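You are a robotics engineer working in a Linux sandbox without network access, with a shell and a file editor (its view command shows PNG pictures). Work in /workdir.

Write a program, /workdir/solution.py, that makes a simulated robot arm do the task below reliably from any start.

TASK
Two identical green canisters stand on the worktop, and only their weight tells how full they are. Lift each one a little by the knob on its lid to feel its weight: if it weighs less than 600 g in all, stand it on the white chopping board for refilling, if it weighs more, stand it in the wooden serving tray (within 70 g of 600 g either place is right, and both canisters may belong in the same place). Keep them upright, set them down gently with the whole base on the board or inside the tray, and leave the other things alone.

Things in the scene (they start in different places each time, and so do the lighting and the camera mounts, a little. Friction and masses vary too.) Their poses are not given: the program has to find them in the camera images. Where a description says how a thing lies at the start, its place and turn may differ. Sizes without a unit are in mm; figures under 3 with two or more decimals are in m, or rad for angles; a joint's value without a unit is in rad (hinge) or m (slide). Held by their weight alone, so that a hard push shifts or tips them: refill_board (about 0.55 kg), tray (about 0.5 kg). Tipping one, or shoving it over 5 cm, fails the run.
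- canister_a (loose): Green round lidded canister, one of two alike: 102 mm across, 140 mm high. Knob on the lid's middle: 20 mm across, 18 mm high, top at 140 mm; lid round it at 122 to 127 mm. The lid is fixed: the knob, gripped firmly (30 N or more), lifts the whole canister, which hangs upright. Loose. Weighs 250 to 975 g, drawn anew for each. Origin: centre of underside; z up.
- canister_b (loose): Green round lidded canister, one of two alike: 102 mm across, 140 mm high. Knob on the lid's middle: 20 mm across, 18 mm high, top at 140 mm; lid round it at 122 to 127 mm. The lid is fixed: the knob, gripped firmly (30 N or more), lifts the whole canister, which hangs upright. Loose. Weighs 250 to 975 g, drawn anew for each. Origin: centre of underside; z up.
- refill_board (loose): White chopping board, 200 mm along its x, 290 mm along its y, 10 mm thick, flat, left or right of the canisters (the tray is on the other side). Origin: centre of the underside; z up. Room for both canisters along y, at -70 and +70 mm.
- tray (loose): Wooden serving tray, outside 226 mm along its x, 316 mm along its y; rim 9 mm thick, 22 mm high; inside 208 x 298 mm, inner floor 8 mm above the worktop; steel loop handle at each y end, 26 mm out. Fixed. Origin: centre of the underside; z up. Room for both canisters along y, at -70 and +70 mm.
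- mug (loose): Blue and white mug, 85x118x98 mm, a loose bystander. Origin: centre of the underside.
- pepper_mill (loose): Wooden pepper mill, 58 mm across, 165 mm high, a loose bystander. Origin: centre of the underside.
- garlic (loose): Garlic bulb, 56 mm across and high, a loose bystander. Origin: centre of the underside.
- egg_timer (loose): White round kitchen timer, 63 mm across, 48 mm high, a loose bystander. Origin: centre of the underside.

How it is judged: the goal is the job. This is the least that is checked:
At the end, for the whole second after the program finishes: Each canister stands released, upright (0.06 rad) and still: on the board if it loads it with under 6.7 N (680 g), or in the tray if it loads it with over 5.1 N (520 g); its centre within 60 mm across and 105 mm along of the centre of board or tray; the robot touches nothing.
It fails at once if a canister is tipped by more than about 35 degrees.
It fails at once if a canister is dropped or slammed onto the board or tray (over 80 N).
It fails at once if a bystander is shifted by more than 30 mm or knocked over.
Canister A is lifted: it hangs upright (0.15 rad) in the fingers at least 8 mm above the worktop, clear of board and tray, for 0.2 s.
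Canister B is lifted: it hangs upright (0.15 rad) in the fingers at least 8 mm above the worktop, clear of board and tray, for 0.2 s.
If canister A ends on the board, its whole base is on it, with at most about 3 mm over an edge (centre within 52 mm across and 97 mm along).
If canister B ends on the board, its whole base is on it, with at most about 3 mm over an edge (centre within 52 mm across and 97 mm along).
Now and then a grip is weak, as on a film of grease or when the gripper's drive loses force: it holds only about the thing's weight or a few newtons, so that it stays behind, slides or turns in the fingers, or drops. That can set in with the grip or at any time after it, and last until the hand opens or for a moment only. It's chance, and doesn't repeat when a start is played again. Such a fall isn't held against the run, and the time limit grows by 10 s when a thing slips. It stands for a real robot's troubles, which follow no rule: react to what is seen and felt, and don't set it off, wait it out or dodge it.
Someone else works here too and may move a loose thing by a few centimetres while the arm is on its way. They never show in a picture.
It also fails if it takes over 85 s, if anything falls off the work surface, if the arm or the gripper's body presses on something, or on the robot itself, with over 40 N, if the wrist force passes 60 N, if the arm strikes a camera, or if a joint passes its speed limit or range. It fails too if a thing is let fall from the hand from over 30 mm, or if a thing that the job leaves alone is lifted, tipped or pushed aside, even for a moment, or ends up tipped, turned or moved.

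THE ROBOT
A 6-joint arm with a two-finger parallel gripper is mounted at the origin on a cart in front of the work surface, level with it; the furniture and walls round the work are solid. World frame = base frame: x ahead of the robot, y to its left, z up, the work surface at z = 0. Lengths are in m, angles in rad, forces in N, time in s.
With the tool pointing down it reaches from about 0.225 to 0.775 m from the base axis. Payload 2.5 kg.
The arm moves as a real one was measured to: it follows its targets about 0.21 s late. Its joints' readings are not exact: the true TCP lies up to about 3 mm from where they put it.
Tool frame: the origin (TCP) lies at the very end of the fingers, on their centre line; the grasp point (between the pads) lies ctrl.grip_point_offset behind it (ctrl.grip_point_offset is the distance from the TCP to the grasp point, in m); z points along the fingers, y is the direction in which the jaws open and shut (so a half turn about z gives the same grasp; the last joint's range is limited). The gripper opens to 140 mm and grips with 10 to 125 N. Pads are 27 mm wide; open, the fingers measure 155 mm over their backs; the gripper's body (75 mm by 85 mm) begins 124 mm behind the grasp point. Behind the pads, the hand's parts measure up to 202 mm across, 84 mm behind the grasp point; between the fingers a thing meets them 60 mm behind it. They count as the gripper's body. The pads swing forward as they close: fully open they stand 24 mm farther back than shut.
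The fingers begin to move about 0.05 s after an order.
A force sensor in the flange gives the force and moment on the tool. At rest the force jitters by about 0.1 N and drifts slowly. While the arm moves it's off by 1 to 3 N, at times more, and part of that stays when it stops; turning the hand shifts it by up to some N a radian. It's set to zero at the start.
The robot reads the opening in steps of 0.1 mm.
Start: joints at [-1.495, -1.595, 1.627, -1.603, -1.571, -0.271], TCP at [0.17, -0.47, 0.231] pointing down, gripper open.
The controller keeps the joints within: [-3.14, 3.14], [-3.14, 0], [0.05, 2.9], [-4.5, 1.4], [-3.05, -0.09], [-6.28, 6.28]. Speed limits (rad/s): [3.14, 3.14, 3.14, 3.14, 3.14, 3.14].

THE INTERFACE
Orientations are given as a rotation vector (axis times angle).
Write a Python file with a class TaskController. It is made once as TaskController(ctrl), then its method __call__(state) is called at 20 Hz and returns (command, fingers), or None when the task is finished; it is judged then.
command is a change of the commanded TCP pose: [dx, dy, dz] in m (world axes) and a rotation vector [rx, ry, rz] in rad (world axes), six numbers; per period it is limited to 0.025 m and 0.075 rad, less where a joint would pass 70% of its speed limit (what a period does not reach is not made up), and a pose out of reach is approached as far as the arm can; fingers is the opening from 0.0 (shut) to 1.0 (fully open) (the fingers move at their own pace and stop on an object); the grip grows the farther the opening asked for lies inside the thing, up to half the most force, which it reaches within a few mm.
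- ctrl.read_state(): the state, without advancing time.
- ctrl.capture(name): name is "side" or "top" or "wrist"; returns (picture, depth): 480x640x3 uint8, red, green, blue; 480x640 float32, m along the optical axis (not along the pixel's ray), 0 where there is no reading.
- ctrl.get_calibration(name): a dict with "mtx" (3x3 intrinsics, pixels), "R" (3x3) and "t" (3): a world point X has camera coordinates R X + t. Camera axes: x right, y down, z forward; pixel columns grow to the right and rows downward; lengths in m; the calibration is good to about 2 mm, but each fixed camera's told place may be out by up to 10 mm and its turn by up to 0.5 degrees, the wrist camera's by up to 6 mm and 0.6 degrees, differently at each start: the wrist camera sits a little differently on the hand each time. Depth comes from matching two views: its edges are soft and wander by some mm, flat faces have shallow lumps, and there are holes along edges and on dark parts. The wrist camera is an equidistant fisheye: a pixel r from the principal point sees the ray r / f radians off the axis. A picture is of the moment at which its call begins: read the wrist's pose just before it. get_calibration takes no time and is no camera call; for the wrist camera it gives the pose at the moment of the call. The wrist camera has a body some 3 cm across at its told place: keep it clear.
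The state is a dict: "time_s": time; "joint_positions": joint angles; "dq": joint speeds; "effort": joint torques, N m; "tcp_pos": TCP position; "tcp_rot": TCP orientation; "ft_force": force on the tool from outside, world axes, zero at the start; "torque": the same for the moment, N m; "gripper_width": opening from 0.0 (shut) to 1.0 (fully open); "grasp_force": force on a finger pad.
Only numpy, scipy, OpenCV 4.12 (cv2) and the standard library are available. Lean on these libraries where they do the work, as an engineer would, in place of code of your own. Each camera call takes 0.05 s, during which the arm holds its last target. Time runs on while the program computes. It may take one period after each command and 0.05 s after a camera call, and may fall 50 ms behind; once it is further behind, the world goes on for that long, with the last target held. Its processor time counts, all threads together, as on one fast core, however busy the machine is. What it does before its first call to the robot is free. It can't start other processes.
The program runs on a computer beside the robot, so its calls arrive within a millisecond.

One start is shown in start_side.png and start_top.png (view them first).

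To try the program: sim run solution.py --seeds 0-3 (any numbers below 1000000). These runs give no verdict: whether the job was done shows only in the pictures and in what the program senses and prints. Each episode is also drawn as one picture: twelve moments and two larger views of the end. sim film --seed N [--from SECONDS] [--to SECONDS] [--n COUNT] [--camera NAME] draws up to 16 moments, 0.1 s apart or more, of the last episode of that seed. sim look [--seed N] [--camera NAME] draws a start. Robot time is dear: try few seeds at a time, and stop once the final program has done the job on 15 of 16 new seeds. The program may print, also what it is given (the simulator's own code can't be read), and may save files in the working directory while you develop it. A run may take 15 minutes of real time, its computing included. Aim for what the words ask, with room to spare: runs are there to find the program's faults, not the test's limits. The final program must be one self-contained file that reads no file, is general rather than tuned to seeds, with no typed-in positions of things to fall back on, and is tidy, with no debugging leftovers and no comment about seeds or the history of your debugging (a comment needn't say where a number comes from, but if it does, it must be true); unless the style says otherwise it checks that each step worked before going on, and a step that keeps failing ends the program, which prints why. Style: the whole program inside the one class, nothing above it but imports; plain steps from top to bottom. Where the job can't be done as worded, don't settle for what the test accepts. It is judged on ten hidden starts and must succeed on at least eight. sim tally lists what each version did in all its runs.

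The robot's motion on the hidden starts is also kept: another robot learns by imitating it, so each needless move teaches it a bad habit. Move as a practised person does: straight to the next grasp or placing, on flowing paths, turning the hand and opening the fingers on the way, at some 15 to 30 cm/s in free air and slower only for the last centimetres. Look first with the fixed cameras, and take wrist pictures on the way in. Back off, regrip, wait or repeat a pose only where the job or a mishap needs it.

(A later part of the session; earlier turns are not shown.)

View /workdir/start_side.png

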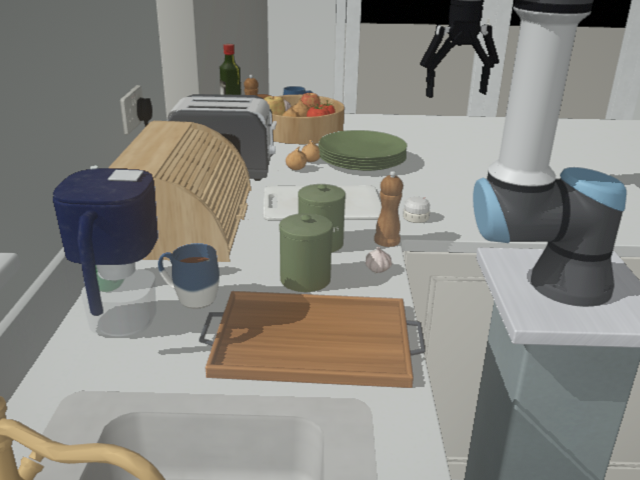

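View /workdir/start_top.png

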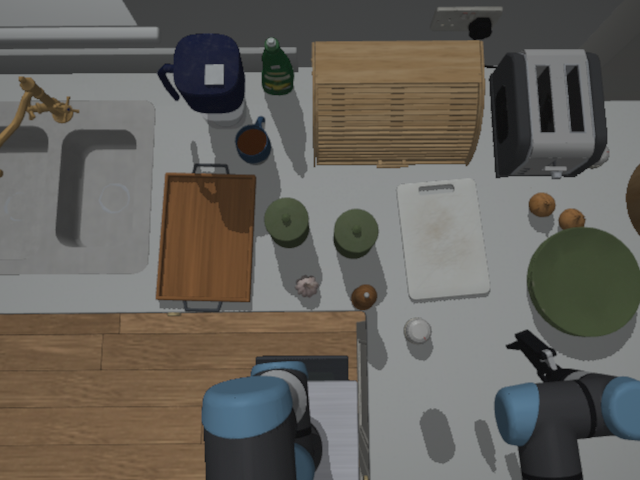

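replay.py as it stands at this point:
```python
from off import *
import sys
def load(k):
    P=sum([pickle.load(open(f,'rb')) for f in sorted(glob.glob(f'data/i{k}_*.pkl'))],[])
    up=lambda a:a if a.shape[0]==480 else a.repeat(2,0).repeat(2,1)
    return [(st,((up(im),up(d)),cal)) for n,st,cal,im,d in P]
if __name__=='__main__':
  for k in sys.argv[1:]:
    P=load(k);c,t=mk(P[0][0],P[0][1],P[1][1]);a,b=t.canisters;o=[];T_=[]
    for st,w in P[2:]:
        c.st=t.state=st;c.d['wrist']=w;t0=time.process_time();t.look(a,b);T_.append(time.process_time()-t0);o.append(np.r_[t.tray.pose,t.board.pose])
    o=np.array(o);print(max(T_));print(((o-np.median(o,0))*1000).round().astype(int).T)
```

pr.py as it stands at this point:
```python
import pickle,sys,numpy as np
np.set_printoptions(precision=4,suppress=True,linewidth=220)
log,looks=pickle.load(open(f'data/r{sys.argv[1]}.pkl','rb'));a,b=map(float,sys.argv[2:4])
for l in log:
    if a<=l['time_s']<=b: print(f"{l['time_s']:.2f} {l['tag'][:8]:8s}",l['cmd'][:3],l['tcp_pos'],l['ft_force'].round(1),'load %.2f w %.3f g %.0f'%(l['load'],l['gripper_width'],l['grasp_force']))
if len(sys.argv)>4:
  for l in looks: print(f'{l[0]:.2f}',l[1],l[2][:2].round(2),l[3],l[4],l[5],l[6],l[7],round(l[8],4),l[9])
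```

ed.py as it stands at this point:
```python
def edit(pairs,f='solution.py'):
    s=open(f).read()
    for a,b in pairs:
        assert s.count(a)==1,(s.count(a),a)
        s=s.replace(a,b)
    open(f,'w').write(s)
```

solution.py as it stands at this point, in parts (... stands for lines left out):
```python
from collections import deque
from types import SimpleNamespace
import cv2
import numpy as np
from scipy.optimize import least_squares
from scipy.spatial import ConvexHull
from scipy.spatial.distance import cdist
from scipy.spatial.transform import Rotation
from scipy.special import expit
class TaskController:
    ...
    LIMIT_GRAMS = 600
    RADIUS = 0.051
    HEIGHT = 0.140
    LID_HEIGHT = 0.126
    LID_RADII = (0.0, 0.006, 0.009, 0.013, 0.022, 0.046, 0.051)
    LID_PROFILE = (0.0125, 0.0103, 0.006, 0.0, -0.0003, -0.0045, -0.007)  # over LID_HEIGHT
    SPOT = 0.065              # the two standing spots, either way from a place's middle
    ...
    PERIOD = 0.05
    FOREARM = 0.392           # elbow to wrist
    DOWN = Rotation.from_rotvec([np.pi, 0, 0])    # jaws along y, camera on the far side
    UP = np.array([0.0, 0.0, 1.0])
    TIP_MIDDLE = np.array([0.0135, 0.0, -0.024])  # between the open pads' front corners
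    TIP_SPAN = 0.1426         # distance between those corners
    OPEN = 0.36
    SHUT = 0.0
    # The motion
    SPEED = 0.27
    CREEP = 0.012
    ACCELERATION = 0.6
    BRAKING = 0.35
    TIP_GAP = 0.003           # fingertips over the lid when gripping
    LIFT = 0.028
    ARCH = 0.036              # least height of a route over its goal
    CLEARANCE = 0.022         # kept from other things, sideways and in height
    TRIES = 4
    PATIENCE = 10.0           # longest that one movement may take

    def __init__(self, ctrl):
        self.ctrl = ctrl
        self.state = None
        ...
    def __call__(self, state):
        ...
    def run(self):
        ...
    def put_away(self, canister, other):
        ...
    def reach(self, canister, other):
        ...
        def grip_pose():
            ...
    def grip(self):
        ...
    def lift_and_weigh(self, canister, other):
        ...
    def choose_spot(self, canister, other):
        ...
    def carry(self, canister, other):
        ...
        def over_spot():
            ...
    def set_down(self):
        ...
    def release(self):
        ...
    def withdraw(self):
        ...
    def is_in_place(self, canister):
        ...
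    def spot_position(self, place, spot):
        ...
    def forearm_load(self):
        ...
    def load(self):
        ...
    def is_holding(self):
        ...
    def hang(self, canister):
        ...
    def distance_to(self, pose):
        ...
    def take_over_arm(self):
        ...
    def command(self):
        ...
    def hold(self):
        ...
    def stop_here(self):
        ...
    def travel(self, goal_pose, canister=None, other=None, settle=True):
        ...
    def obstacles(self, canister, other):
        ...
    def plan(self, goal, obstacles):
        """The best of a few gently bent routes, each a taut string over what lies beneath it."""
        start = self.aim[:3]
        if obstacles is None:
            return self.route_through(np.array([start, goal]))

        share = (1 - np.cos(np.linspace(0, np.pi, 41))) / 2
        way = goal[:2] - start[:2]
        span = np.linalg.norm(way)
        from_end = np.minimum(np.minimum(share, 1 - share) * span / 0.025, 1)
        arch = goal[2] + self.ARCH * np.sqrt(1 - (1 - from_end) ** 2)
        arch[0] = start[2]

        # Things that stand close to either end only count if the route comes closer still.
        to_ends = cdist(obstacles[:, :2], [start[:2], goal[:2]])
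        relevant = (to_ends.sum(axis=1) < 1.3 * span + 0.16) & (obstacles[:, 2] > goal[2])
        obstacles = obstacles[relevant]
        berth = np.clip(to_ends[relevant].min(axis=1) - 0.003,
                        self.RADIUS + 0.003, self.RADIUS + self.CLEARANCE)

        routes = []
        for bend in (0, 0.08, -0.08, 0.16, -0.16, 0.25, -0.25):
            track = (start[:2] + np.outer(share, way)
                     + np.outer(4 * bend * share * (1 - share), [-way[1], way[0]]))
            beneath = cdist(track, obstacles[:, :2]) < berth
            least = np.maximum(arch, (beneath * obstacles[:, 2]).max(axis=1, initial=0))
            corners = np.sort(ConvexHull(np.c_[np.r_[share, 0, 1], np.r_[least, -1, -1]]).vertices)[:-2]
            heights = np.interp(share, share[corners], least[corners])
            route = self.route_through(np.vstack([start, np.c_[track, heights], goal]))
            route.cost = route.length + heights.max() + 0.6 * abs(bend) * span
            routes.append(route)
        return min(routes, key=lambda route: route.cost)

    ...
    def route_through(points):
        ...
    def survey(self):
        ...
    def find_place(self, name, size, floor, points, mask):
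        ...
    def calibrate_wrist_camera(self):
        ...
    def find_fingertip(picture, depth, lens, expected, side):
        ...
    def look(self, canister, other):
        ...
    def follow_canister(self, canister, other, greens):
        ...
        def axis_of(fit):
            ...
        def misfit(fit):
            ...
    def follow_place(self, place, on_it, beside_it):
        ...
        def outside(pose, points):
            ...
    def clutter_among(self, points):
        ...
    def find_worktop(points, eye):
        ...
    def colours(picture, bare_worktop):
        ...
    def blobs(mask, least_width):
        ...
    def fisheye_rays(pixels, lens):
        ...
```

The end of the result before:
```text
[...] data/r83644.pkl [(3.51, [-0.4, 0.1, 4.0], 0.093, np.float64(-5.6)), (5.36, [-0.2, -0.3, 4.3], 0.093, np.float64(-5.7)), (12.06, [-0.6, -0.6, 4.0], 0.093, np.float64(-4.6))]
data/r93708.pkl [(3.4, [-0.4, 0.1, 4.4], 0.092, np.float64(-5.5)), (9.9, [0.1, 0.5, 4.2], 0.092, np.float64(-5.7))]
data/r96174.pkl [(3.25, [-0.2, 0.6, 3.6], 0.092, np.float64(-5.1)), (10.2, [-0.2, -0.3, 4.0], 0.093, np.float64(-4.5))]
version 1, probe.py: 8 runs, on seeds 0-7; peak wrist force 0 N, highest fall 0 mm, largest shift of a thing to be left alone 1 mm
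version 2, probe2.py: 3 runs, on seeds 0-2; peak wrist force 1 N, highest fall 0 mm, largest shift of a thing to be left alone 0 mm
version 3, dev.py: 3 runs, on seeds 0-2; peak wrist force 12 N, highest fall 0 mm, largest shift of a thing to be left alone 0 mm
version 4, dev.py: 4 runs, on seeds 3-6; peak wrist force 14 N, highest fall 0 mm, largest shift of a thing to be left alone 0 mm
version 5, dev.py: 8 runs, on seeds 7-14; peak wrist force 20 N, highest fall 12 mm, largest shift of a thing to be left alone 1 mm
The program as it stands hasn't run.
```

```bash
cd /workdir; rm data/i*.pkl data/r*.pkl; cat > inject.py <<'E'

_Logged = TaskController
class TaskController(_Logged):
    loose=None; held=None
    def carry(s, c, o):
        s.held=c
        r = yield from super().carry(c, o)
        s.held=None
        return r
    def __call__(s, st):
        r=super().__call__(st)
        if r is None: return r
        if s.loose is None and s.held is not None:
            p=s.held.place; x,y,h=p.pose; d=st['tcp_pos'][:2]-[x,y]
            out=abs(d@[-np.sin(h),np.cos(h)])-p.size[1]/2
            k=int(abs(s.ctrl.pics[0][2]['t'][0])*1e6)
            if out<0.03+0.012*(k%4) and st['tcp_pos'][2]<0.22: s.loose=3; print('INJECT',round(st['time_s'],2),st['tcp_pos'].round(3),round(out,3))
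        if s.loose: s.loose-=1; return r[0],0.19
        return r
E
cat solution.py tail.py inject.py > dev.py; sim run dev.py --seeds 7,8,12,14 | cut -c1-330
```

```text
seed 7: ran (9.8 s)
  peaks (forces smoothed over 0.04 s; joint_speed as a share of its limit): {'wrist_N': 8.84, 'joint_speed': 0.22}
  printed:
    The canister weighs 823 g: it goes to the tray.
    INJECT 5.65 [0.447 0.033 0.185] 0.054
    Mishap: the canister fell out of the fingers.
    Stopped: the knob was not found between the fingers
    log 96174
    tray along -70 across -129
seed 8: ran (10.35 s)
  peaks (forces smoothed over 0.04 s; joint_speed as a share of its limit): {'wrist_N': 8.36, 'joint_speed': 0.2}; upsets: ['canister_a was moved 16 mm at 2.4 s']
  printed:
    The canister weighs 782 g: it goes to the tray.
    INJECT 6.45 [0.444 0.076 0.175] 0.03
    Mishap: the canister fell out of the fingers.
    Stopped: the knob was not found between the fingers
    log 77661
    tray along -77 across -68
seed 12: ran (19.8 s)
  peaks (forces smoothed over 0.04 s; joint_speed as a share of its limit): {'wrist_N': 9.67, 'joint_speed': 0.2}
  printed:
    The canister weighs 432 g: it goes to the board.
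    INJECT 5.55 [ 0.566 -0.232  0.177] 0.024
    Mishap: the canister fell out of the fingers.
    The canister weighs 422 g: it goes to the board.
    The canister weighs 926 g: it goes to the tray.
    Done: both canisters stand in their places.
    log 93708
    board along -65 across 1
    tray along -64 across 1
seed 14: ran (10.25 s)
  peaks (forces smoothed over 0.04 s; joint_speed as a share of its limit): {'wrist_N': 10.01, 'joint_speed': 0.2}
  printed:
    The canister weighs 950 g: it goes to the tray.
    INJECT 6.25 [0.435 0.043 0.191] 0.015
    Mishap: the canister fell out of the fingers.
    Stopped: the knob was not found between the fingers
    log 60020
    tray along -99 across -94
seed 7 drawn, picture: /workdir/pics/film_30_7.png
seed 8 drawn, picture: /workdir/pics/film_30_8.png
seed 12 drawn, picture: /workdir/pics/film_30_12.png
seed 14 drawn, picture: /workdir/pics/film_30_14.png
4 run
```

```bash
cd /workdir; python3 - <<'E'
from replay import *
R=[]
for k in [96174,77661,60020]:
    P=load(k);R.append(np.hstack([P[i][1][0][0][...,::-1] for i in (-12,-6,-1)]))
cv2.imwrite('m.png',np.vstack(R))
E
for k in 96174 77661 60020; do python3 pr.py $k 0 0 1 | tail -18 | cut -c1-85; echo; done; python3 pr.py 93708 0 0 1 | sed -n 14,28p | cut -c1-85
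```

View /workdir/m.png

View /workdir/pics/film_30_7.png

```text
2.85 [ 0.4564 -0.1002  0.1264] [-0.01  0.  ] 0 [ 0.557  -0.1897  0.1264] 0 [ 0.4879 -
2.95 [ 0.4563 -0.1007  0.1264] [-0. -0.] 0 [ 0.5574 -0.1895  0.1264] 0 [ 0.4882 -0.37
4.55 [ 0.456  -0.1002  0.1534] [-0.01 -0.  ] 0 [ 0.5571 -0.1896  0.1264] 0 [ 0.4883 -
5.05 [ 0.4553 -0.0915  0.161 ] [-0.01 -0.  ] 0 [ 0.5572 -0.1895  0.1264] 0 [ 0.4884 -
5.55 [0.4489 0.0053 0.1829] [-0. -0.] 0 [ 0.5588 -0.1902  0.1264] 0 [ 0.4891 -0.3741 
5.80 [0.4437 0.071  0.1546] [-0.    0.02] 0 [ 0.5598 -0.1901  0.1263] 0 [ 0.4897 -0.3
6.30 [0.4437 0.071  0.1546] [-0.    0.02] 1 [ 0.5598 -0.1901  0.1263] 1 [ 0.4897 -0.3
6.55 [0.4437 0.071  0.1546] [-0.    0.02] 2 [ 0.5598 -0.1901  0.1263] 2 [ 0.4897 -0.3
6.80 [0.4437 0.071  0.1546] [-0.    0.02] 3 [ 0.5598 -0.1901  0.1263] 3 [ 0.4897 -0.3
7.05 [0.4437 0.071  0.1546] [-0.    0.02] 4 [ 0.5598 -0.1901  0.1263] 4 [ 0.4904 -0.3
7.30 [0.4437 0.071  0.1546] [-0.    0.02] 5 [ 0.5595 -0.1907  0.1264] 0 [ 0.4909 -0.3
7.55 [0.4437 0.071  0.1546] [-0.    0.02] 6 [ 0.5598 -0.191   0.1261] 0 [ 0.491  -0.3
7.80 [0.4437 0.071  0.1546] [-0.    0.02] 7 [ 0.5596 -0.191   0.1262] 0 [ 0.4911 -0.3
8.05 [0.4437 0.071  0.1546] [-0.    0.02] 8 [ 0.5598 -0.1911  0.1263] 0 [ 0.491  -0.3
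8.15 [0.4437 0.071  0.1546] [-0.    0.02] 9 [ 0.5599 -0.191   0.1263] 0 [ 0.4911 -0.3
8.25 [0.4437 0.071  0.1546] [-0.    0.02] 10 [ 0.5596 -0.1909  0.1262] 0 [ 0.491  -0.
8.35 [0.4437 0.071  0.1546] [-0.    0.02] 11 [ 0.5598 -0.1913  0.1263] 0 [ 0.4912 -0.
8.45 [0.4437 0.071  0.1546] [-0.    0.02] 12 [ 0.5598 -0.1913  0.1262] 0 [ 0.4911 -0.

3.20 [ 0.5911 -0.1095  0.1265] [-0.  0.] 0 [0.6246 0.0293 0.1265] 0 [ 0.4924 -0.3248 
3.40 [ 0.5912 -0.1093  0.1265] [-0. -0.] 0 [0.6252 0.0295 0.1265] 0 [ 0.4925 -0.3249 
4.95 [ 0.5905 -0.1095  0.1531] [0. 0.] 0 [0.6252 0.0293 0.1266] 0 [ 0.4927 -0.3251  0
5.45 [ 0.5831 -0.1041  0.1601] [-0.02  0.  ] 0 [0.6251 0.0296 0.1265] 0 [ 0.4928 -0.3
5.95 [ 0.5077 -0.0394  0.1723] [0.01 0.  ] 0 [0.6262 0.0301 0.1264] 0 [ 0.493  -0.324
6.45 [0.4437 0.0761 0.172 ] [0.01 0.  ] 0 [0.6285 0.0292 0.1265] 0 [ 0.4933 -0.3243  
6.70 [0.4244 0.1516 0.1442] [-0.03  0.21] 0 [0.629  0.0295 0.1262] 0 [ 0.4936 -0.3241
7.10 [0.4244 0.1516 0.1442] [-0.03  0.21] 1 [0.6293 0.0296 0.1269] 0 [ 0.4936 -0.3241
7.35 [0.4244 0.1516 0.1442] [-0.03  0.21] 2 [0.6292 0.0294 0.1268] 0 [ 0.4936 -0.3241
7.60 [0.4244 0.1516 0.1442] [-0.03  0.21] 3 [0.6295 0.0296 0.1269] 0 [ 0.4936 -0.3241
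7.85 [0.4244 0.1516 0.1442] [-0.03  0.21] 4 [0.6289 0.0296 0.1267] 0 [ 0.4943 -0.3237
8.10 [0.4244 0.1516 0.1442] [-0.03  0.21] 5 [0.6288 0.0293 0.1266] 0 [ 0.4947 -0.3238
8.35 [0.4244 0.1516 0.1442] [-0.03  0.21] 6 [0.6287 0.0289 0.1264] 0 [ 0.4948 -0.3237
8.60 [0.4244 0.1516 0.1442] [-0.03  0.21] 7 [0.6292 0.0289 0.1264] 0 [ 0.4951 -0.3238
8.70 [0.4244 0.1516 0.1442] [-0.03  0.21] 8 [0.629  0.0288 0.1265] 0 [ 0.4954 -0.3236
8.80 [0.4244 0.1516 0.1442] [-0.03  0.21] 9 [0.6292 0.0293 0.1266] 0 [ 0.4953 -0.3236
8.90 [0.4244 0.1516 0.1442] [-0.03  0.21] 10 [0.6287 0.0288 0.1265] 0 [ 0.4952 -0.323
9.00 [0.4244 0.1516 0.1442] [-0.03  0.21] 11 [0.6287 0.029  0.1265] 0 [ 0.4954 -0.323

2.90 [ 0.5903 -0.1549  0.1266] [-0.  0.] 0 [ 0.605  -0.0168  0.1265] 0 [ 0.5199 -0.38
3.10 [ 0.5904 -0.1546  0.1265] [-0.  0.] 0 [ 0.6049 -0.017   0.1265] 0 [ 0.52   -0.38
4.65 [ 0.5899 -0.1549  0.1529] [-0. -0.] 0 [ 0.6049 -0.0169  0.1266] 0 [ 0.5202 -0.38
5.15 [ 0.5814 -0.1502  0.1594] [-0.02  0.  ] 0 [ 0.6053 -0.0162  0.1265] 0 [ 0.5203 -
5.65 [ 0.4988 -0.0963  0.1821] [0. 0.] 0 [ 0.6068 -0.0162  0.1264] 0 [ 0.5206 -0.3886
6.15 [0.4373 0.0156 0.1908] [ 0.01 -0.  ] 0 [ 0.6081 -0.0164  0.1263] 0 [ 0.5213 -0.3
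6.40 [0.4354 0.0798 0.1566] [-0.    0.02] 0 [ 0.6083 -0.0167  0.1263] 0 [ 0.5215 -0.3
6.90 [0.4354 0.0798 0.1566] [-0.    0.02] 1 [ 0.6091 -0.0177  0.1265] 0 [ 0.5215 -0.3
7.15 [0.4354 0.0798 0.1566] [-0.    0.02] 2 [ 0.6095 -0.0177  0.1267] 0 [ 0.5215 -0.3
7.40 [0.4354 0.0798 0.1566] [-0.    0.02] 3 [ 0.6094 -0.0177  0.1265] 0 [ 0.5215 -0.3
7.65 [0.4354 0.0798 0.1566] [-0.    0.02] 4 [ 0.6093 -0.0174  0.1265] 0 [ 0.5222 -0.3
7.90 [0.4354 0.0798 0.1566] [-0.    0.02] 5 [ 0.6085 -0.0171  0.1263] 0 [ 0.5225 -0.3
8.15 [0.4354 0.0798 0.1566] [-0.    0.02] 6 [ 0.6089 -0.0172  0.1263] 0 [ 0.5229 -0.3
8.40 [0.4354 0.0798 0.1566] [-0.    0.02] 7 [ 0.6088 -0.0175  0.1262] 0 [ 0.5232 -0.3
8.60 [0.4354 0.0798 0.1566] [-0.    0.02] 8 [ 0.6086 -0.0173  0.1263] 0 [ 0.5233 -0.3
8.70 [0.4354 0.0798 0.1566] [-0.    0.02] 9 [ 0.6086 -0.0167  0.1263] 0 [ 0.5236 -0.3
8.80 [0.4354 0.0798 0.1566] [-0.    0.02] 10 [ 0.608  -0.0172  0.1263] 0 [ 0.5235 -0.
8.90 [0.4354 0.0798 0.1566] [-0.    0.02] 11 [ 0.6087 -0.0173  0.1263] 0 [ 0.5235 -0.

5.80 [ 0.5749 -0.281   0.1432] [0.06 0.06] 0 [0.5225 0.0127 0.1265] 1 [ 0.5031 -0.351
6.20 [ 0.5754 -0.2807  0.1366] [-0.  0.] 0 [0.5225 0.0127 0.1265] 2 [ 0.5027 -0.3518 
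6.45 [ 0.5753 -0.2803  0.1366] [-0.    0.01] 0 [0.5225 0.0127 0.1265] 3 [ 0.5025 -0.3
6.70 [ 0.5754 -0.2807  0.1366] [-0.  0.] 0 [0.5225 0.0127 0.1265] 4 [ 0.5023 -0.3518 
6.95 [ 0.5752 -0.2813  0.1365] [-0.01  0.  ] 0 [0.5225 0.0127 0.1265] 5 [ 0.5022 -0.3
7.20 [ 0.5756 -0.2813  0.1366] [-0.01  0.  ] 0 [0.5225 0.0127 0.1265] 6 [ 0.5022 -0.3
7.45 [ 0.5753 -0.2816  0.1366] [-0.01 -0.  ] 0 [0.5225 0.0127 0.1265] 7 [ 0.5022 -0.3
7.55 [ 0.5757 -0.2809  0.1366] [-0.01  0.  ] 0 [0.5225 0.0127 0.1265] 8 [ 0.5022 -0.3
9.05 [ 0.5753 -0.2816  0.1635] [ 0. -0.] 0 [0.5225 0.0127 0.1265] 9 [ 0.5022 -0.3521 
9.30 [ 0.5753 -0.2818  0.1638] [ 0. -0.] 0 [0.5225 0.0127 0.1265] 10 [ 0.5023 -0.3521
9.55 [ 0.5742 -0.2925  0.168 ] [-0.   -0.01] 0 [0.5225 0.0127 0.1265] 11 [ 0.5022 -0.
9.80 [ 0.5706 -0.3257  0.1703] [ 0. -0.] 0 [0.5225 0.0127 0.1265] 12 [ 0.5022 -0.3519
10.05 [ 0.5675 -0.3503  0.1532] [ 0. -0.] 0 [0.5225 0.0127 0.1265] 13 [ 0.5021 -0.351
10.80 [ 0.5672 -0.3564  0.1366] [-0.01 -0.  ] 0 [0.5225 0.0127 0.1265] 14 [ 0.5021 -0
11.30 [0.5225 0.0127 0.1265] [0.   0.01] 15 [ 0.5674 -0.3562  0.1366] 0 [ 0.502  -0.3
```

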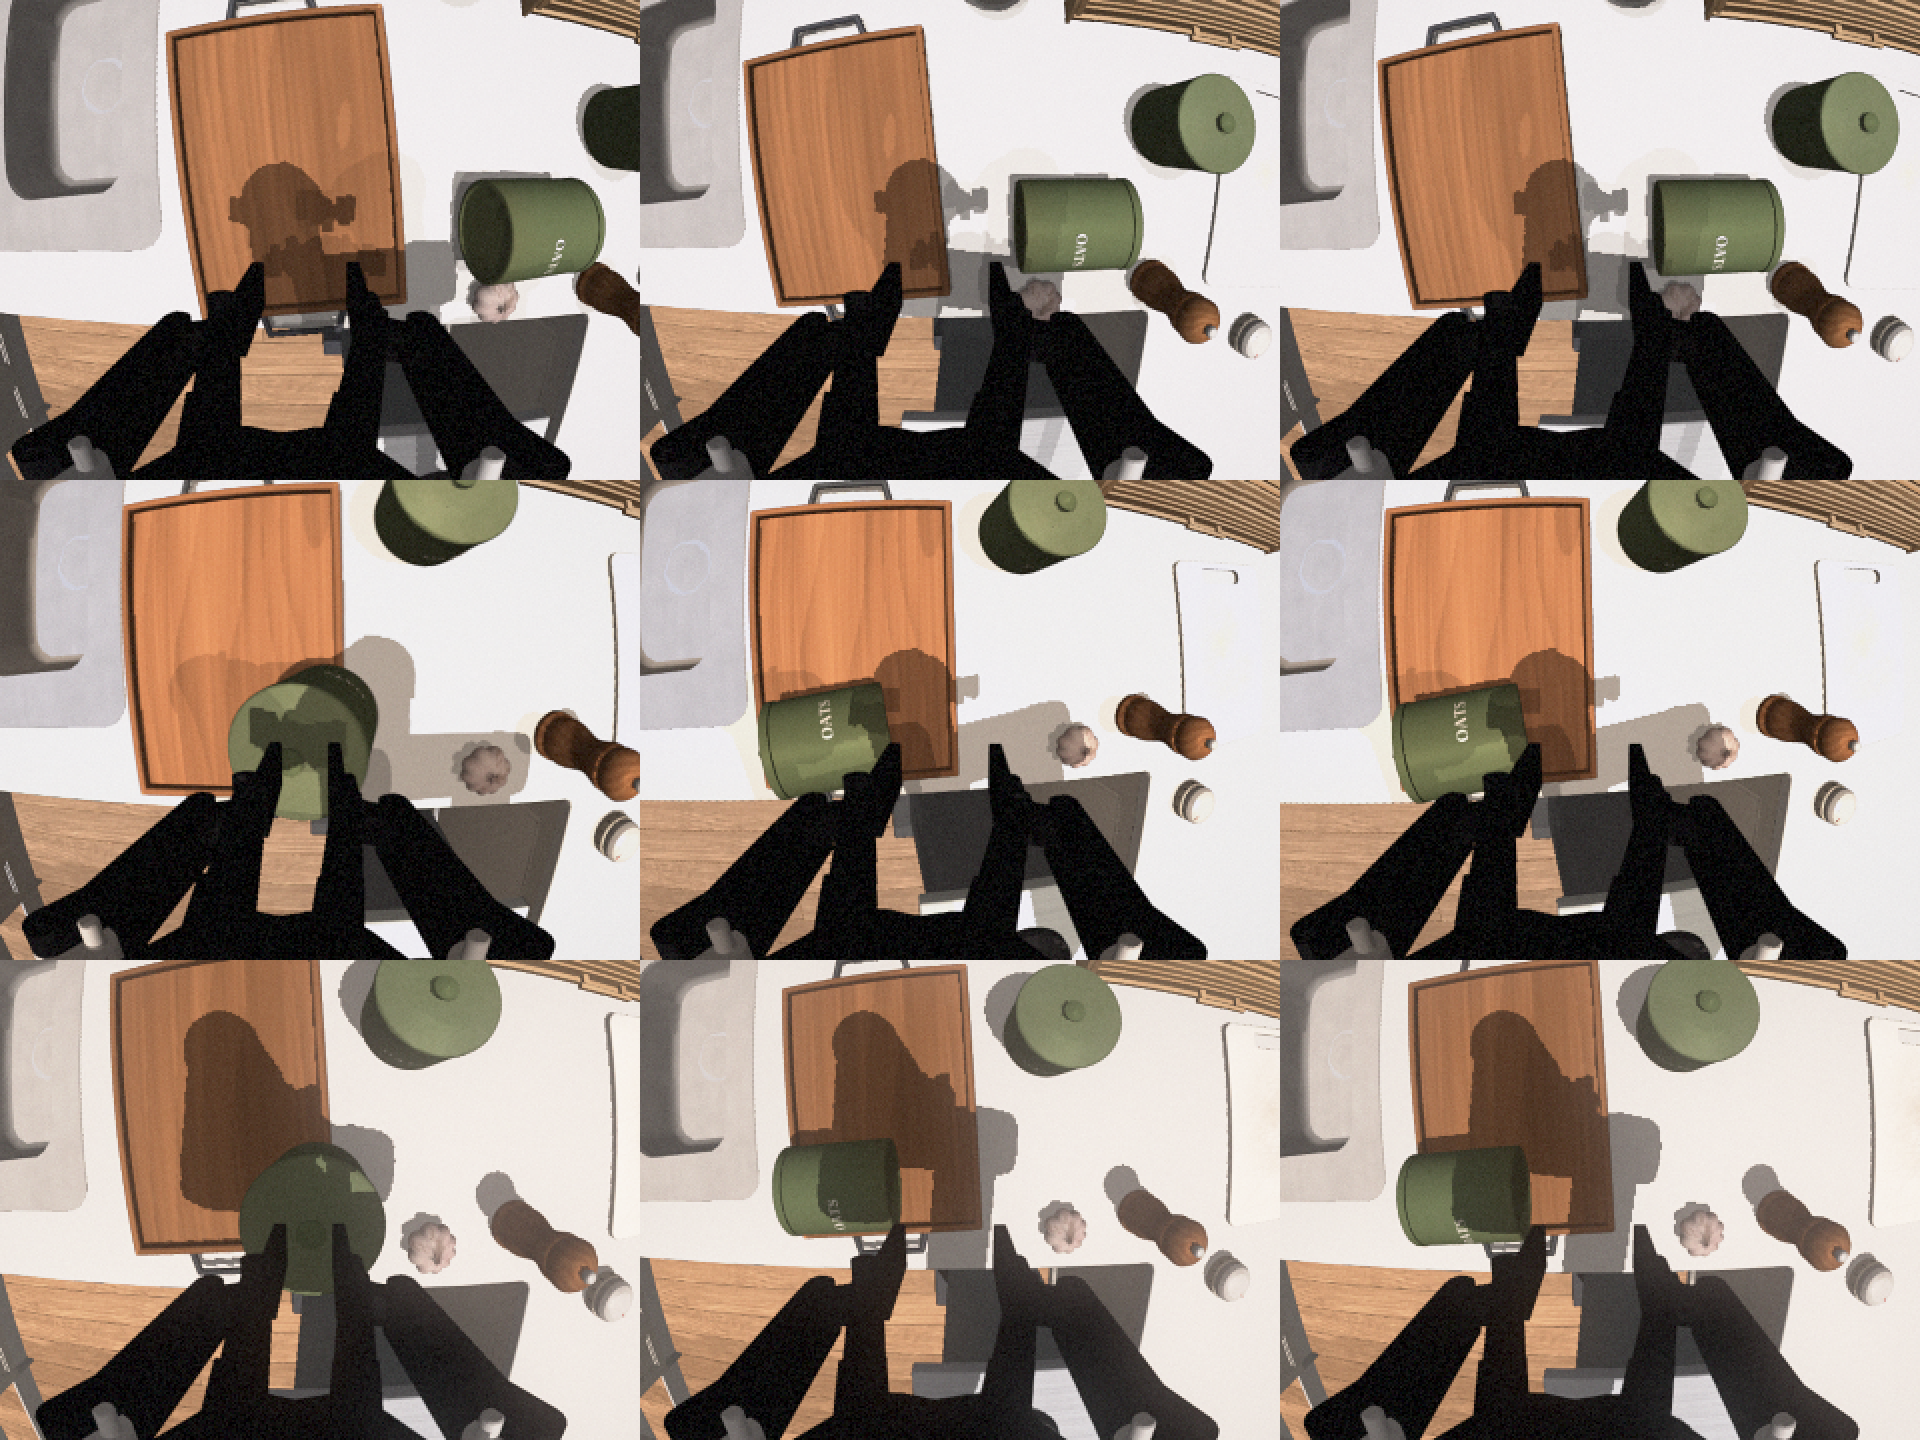

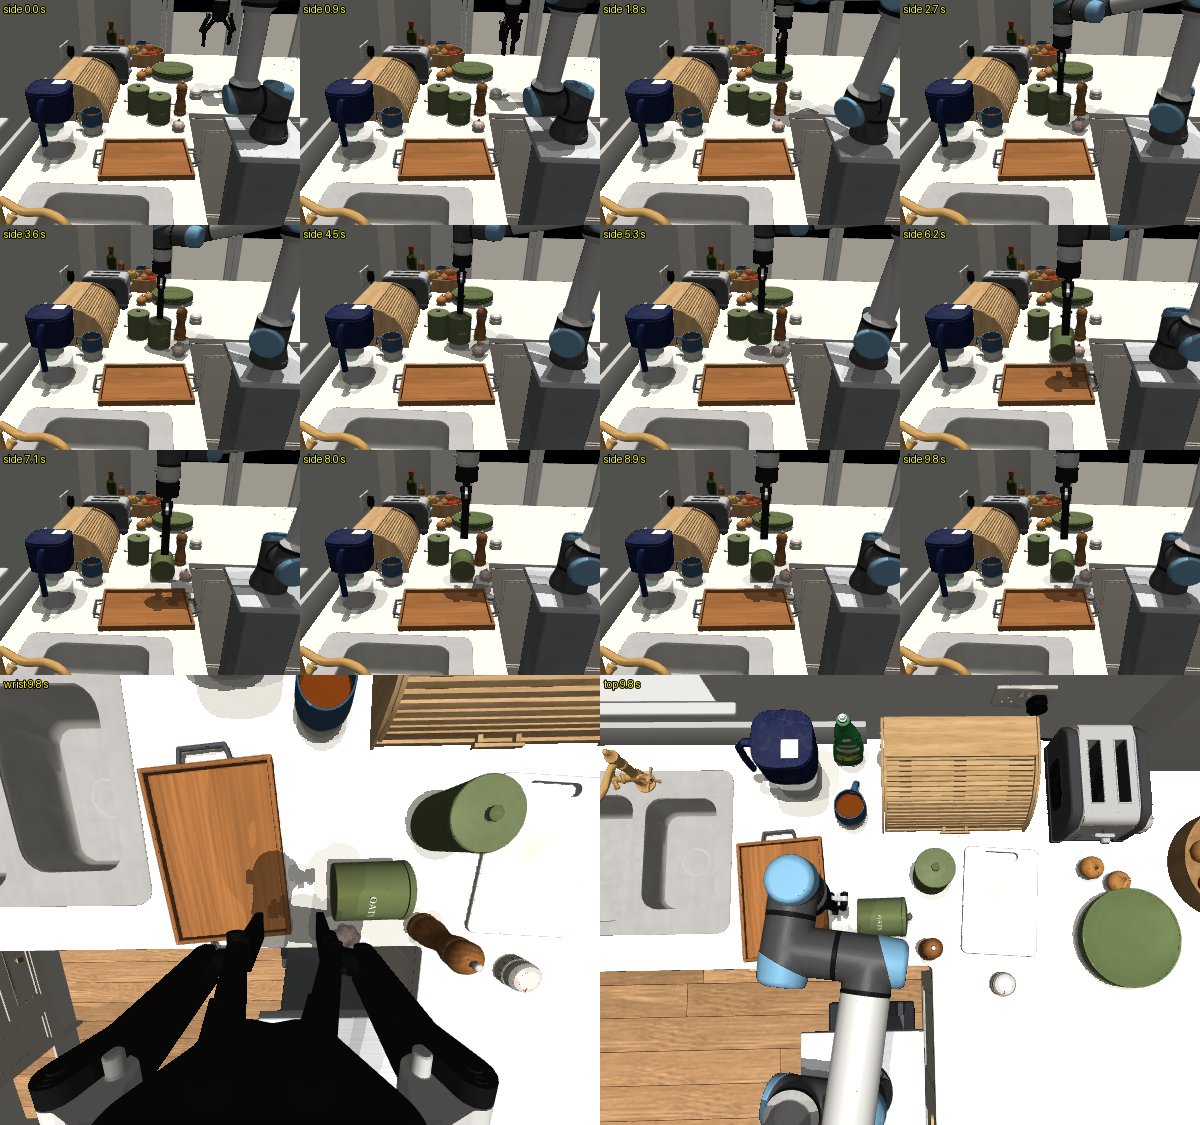

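```bash
cd /workdir; rm data/i*.pkl data/r*.pkl; python3 - <<'E'
from ed import edit
edit([
("""    ARCH = 0.036              # least height of a route over its goal
""","""    ARCH = 0.036              # least height of the empty hand's route over its goal
    CARRY_ARCH = 0.025        # the same with a canister, which then just clears the tray's rim
"""),
("        arch = goal[2] + self.ARCH * np.sqrt(","        rise = self.CARRY_ARCH if self.is_holding() else self.ARCH\n        arch = goal[2] + rise * np.sqrt("),
("the knob was not found between the fingers","the knob cannot be found; the canister may have tipped over"),
])
E
cat > inject.py <<'E'

_Logged = TaskController
class TaskController(_Logged):
    wrong=False; used=False
    def carry(s, c, o):
        s.wrong=not s.used; s.used=True
        r = yield from super().carry(c, o)
        s.wrong=False
        return r
    def spot_position(s, place, spot):
        p=super().spot_position(place, spot)
        if s.wrong:
            k=int(abs(s.ctrl.pics[0][2]['t'][0])*1e6)
            h=place.pose[2]; n=np.array([-np.sin(h),np.cos(h),0]); n*=-np.sign(n[1]*place.pose[1])
            p=p+n*(place.size[1]/2+(-0.025 if k==60020 else 0.02))
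            if place is s.tray: p[2]+=0.014
        return p
E
cat solution.py tail.py inject.py > dev.py; sim run dev.py --seeds 7,12,14 | cut -c1-330;  for k in 96174 93708 60020; do python3 pr.py $k 0 0 1 | awk '$1>6 && $1<12.5' | cut -c1-55; echo; done
```

```text
seed 7: ran (9.75 s)
  peaks (forces smoothed over 0.04 s; joint_speed as a share of its limit): {'wrist_N': 9.35, 'joint_speed': 0.22}
  printed:
    The canister weighs 823 g: it goes to the tray.
    Mishap: the canister does not stand on its spot.
    Stopped: the knob cannot be found; the canister may have tipped over
    log 96174
    tray along -67 across -152
seed 12: ran (19.95 s)
  peaks (forces smoothed over 0.04 s; joint_speed as a share of its limit): {'wrist_N': 10.09, 'joint_speed': 0.2}
  printed:
    The canister weighs 432 g: it goes to the board.
    Mishap: the canister does not stand on its spot.
    The canister weighs 432 g: it goes to the board.
    The canister weighs 927 g: it goes to the tray.
    Done: both canisters stand in their places.
    log 93708
    board along -65 across 1
    tray along -64 across 0
seed 14: ran (20.25 s)
  peaks (forces smoothed over 0.04 s; joint_speed as a share of its limit): {'wrist_N': 12.15, 'joint_speed': 0.2}
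  printed:
    The canister weighs 950 g: it goes to the tray.
    Mishap: the canister does not stand on its spot.
    The canister weighs 956 g: it goes to the tray.
    The canister weighs 718 g: it goes to the tray.
    Done: both canisters stand in their places.
    log 60020
    tray along 65 across -1
    tray along -64 across -1
seed 7 drawn, picture: /workdir/pics/film_33_7.png
seed 12 drawn, picture: /workdir/pics/film_33_12.png
seed 14 drawn, picture: /workdir/pics/film_33_14.png
3 run
6.65 [0.4486 0.0476 0.1435] [ 0.01 -0.16] 0 [ 0.5587 -0
6.90 [0.4486 0.0476 0.1435] [ 0.01 -0.16] 1 [ 0.5585 -0
7.15 [0.4486 0.0476 0.1435] [ 0.01 -0.16] 2 [ 0.5587 -0
7.40 [0.4486 0.0476 0.1435] [ 0.01 -0.16] 3 [ 0.5587 -0
7.65 [0.4486 0.0476 0.1435] [ 0.01 -0.16] 4 [ 0.559  -0
7.90 [0.4486 0.0476 0.1435] [ 0.01 -0.16] 5 [ 0.5592 -0
8.10 [0.4486 0.0476 0.1435] [ 0.01 -0.16] 6 [ 0.5594 -0
8.20 [0.4486 0.0476 0.1435] [ 0.01 -0.16] 7 [ 0.5598 -0
8.30 [0.4486 0.0476 0.1435] [ 0.01 -0.16] 8 [ 0.5597 -0
8.40 [0.4486 0.0476 0.1435] [ 0.01 -0.16] 9 [ 0.5595 -0

6.40 [ 0.5786 -0.2191  0.1324] [0.01 0.14] 0 [0.5215 0.
6.65 [ 0.5788 -0.2159  0.1318] [0.01 0.15] 0 [0.5219 0.
6.90 [ 0.5785 -0.2159  0.1318] [0.   0.15] 0 [0.522  0.
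7.15 [ 0.5788 -0.2166  0.1319] [0.01 0.15] 0 [0.5221 0.
7.40 [ 0.5789 -0.2168  0.132 ] [0.01 0.15] 0 [0.5217 0.
7.50 [ 0.5788 -0.2168  0.132 ] [0.01 0.14] 0 [0.5215 0.
9.15 [ 0.5775 -0.2346  0.1603] [0. 0.] 0 [0.5221 0.013 
9.40 [ 0.5771 -0.2355  0.1604] [-0. -0.] 0 [0.5221 0.01
9.65 [ 0.5767 -0.2463  0.1614] [ 0. -0.] 0 [0.5218 0.01
9.90 [ 0.5738 -0.2851  0.1628] [ 0. -0.] 0 [0.5218 0.01
10.15 [ 0.5698 -0.3317  0.1593] [-0.  0.] 0 [0.5218 0.0
11.05 [ 0.5679 -0.357   0.1366] [-0. -0.] 0 [0.5218 0.0
11.55 [0.5218 0.0126 0.1266] [-0.    0.01] 4 [ 0.5677 -
12.05 [0.5222 0.0129 0.1266] [-0.  0.] 0 [ 0.5691 -0.35

6.15 [0.4557 0.0135 0.1817] [ 0. -0.] 0 [ 0.608  -0.016
6.40 [0.4607 0.061  0.1704] [-0.01  0.  ] 0 [ 0.6077 -0
7.30 [0.4654 0.1041 0.1446] [-0.01  0.15] 0 [ 0.6082 -0
7.55 [0.4651 0.1104 0.1428] [-0.02  0.2 ] 0 [ 0.6085 -0
7.80 [0.4648 0.1164 0.1411] [-0.02  0.22] 0 [ 0.6081 -0
8.05 [0.4647 0.1164 0.141 ] [-0.02  0.22] 0 [ 0.6089 -0
8.30 [0.4652 0.116  0.1412] [-0.01  0.23] 0 [ 0.6087 -0
8.55 [0.4656 0.1162 0.1413] [-0.01  0.23] 0 [ 0.6084 -0
10.20 [0.4667 0.0875 0.1711] [-0.  0.] 0 [ 0.6082 -0.01
10.45 [0.4666 0.0883 0.1711] [-0.01  0.  ] 0 [ 0.6085 -
10.70 [0.4665 0.0988 0.1694] [-0.  0.] 0 [ 0.6091 -0.01
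10.95 [0.4651 0.1338 0.1631] [-0. -0.] 0 [ 0.6094 -0.01
11.20 [0.4636 0.1649 0.1495] [-0.   -0.01] 0 [ 0.6099 -
11.95 [0.4641 0.1754 0.1345] [-0.  0.] 0 [ 0.6094 -0.01
12.40 [ 0.6094 -0.0176  0.1267] [ 0.   -0.01] 0 [0.4643
```

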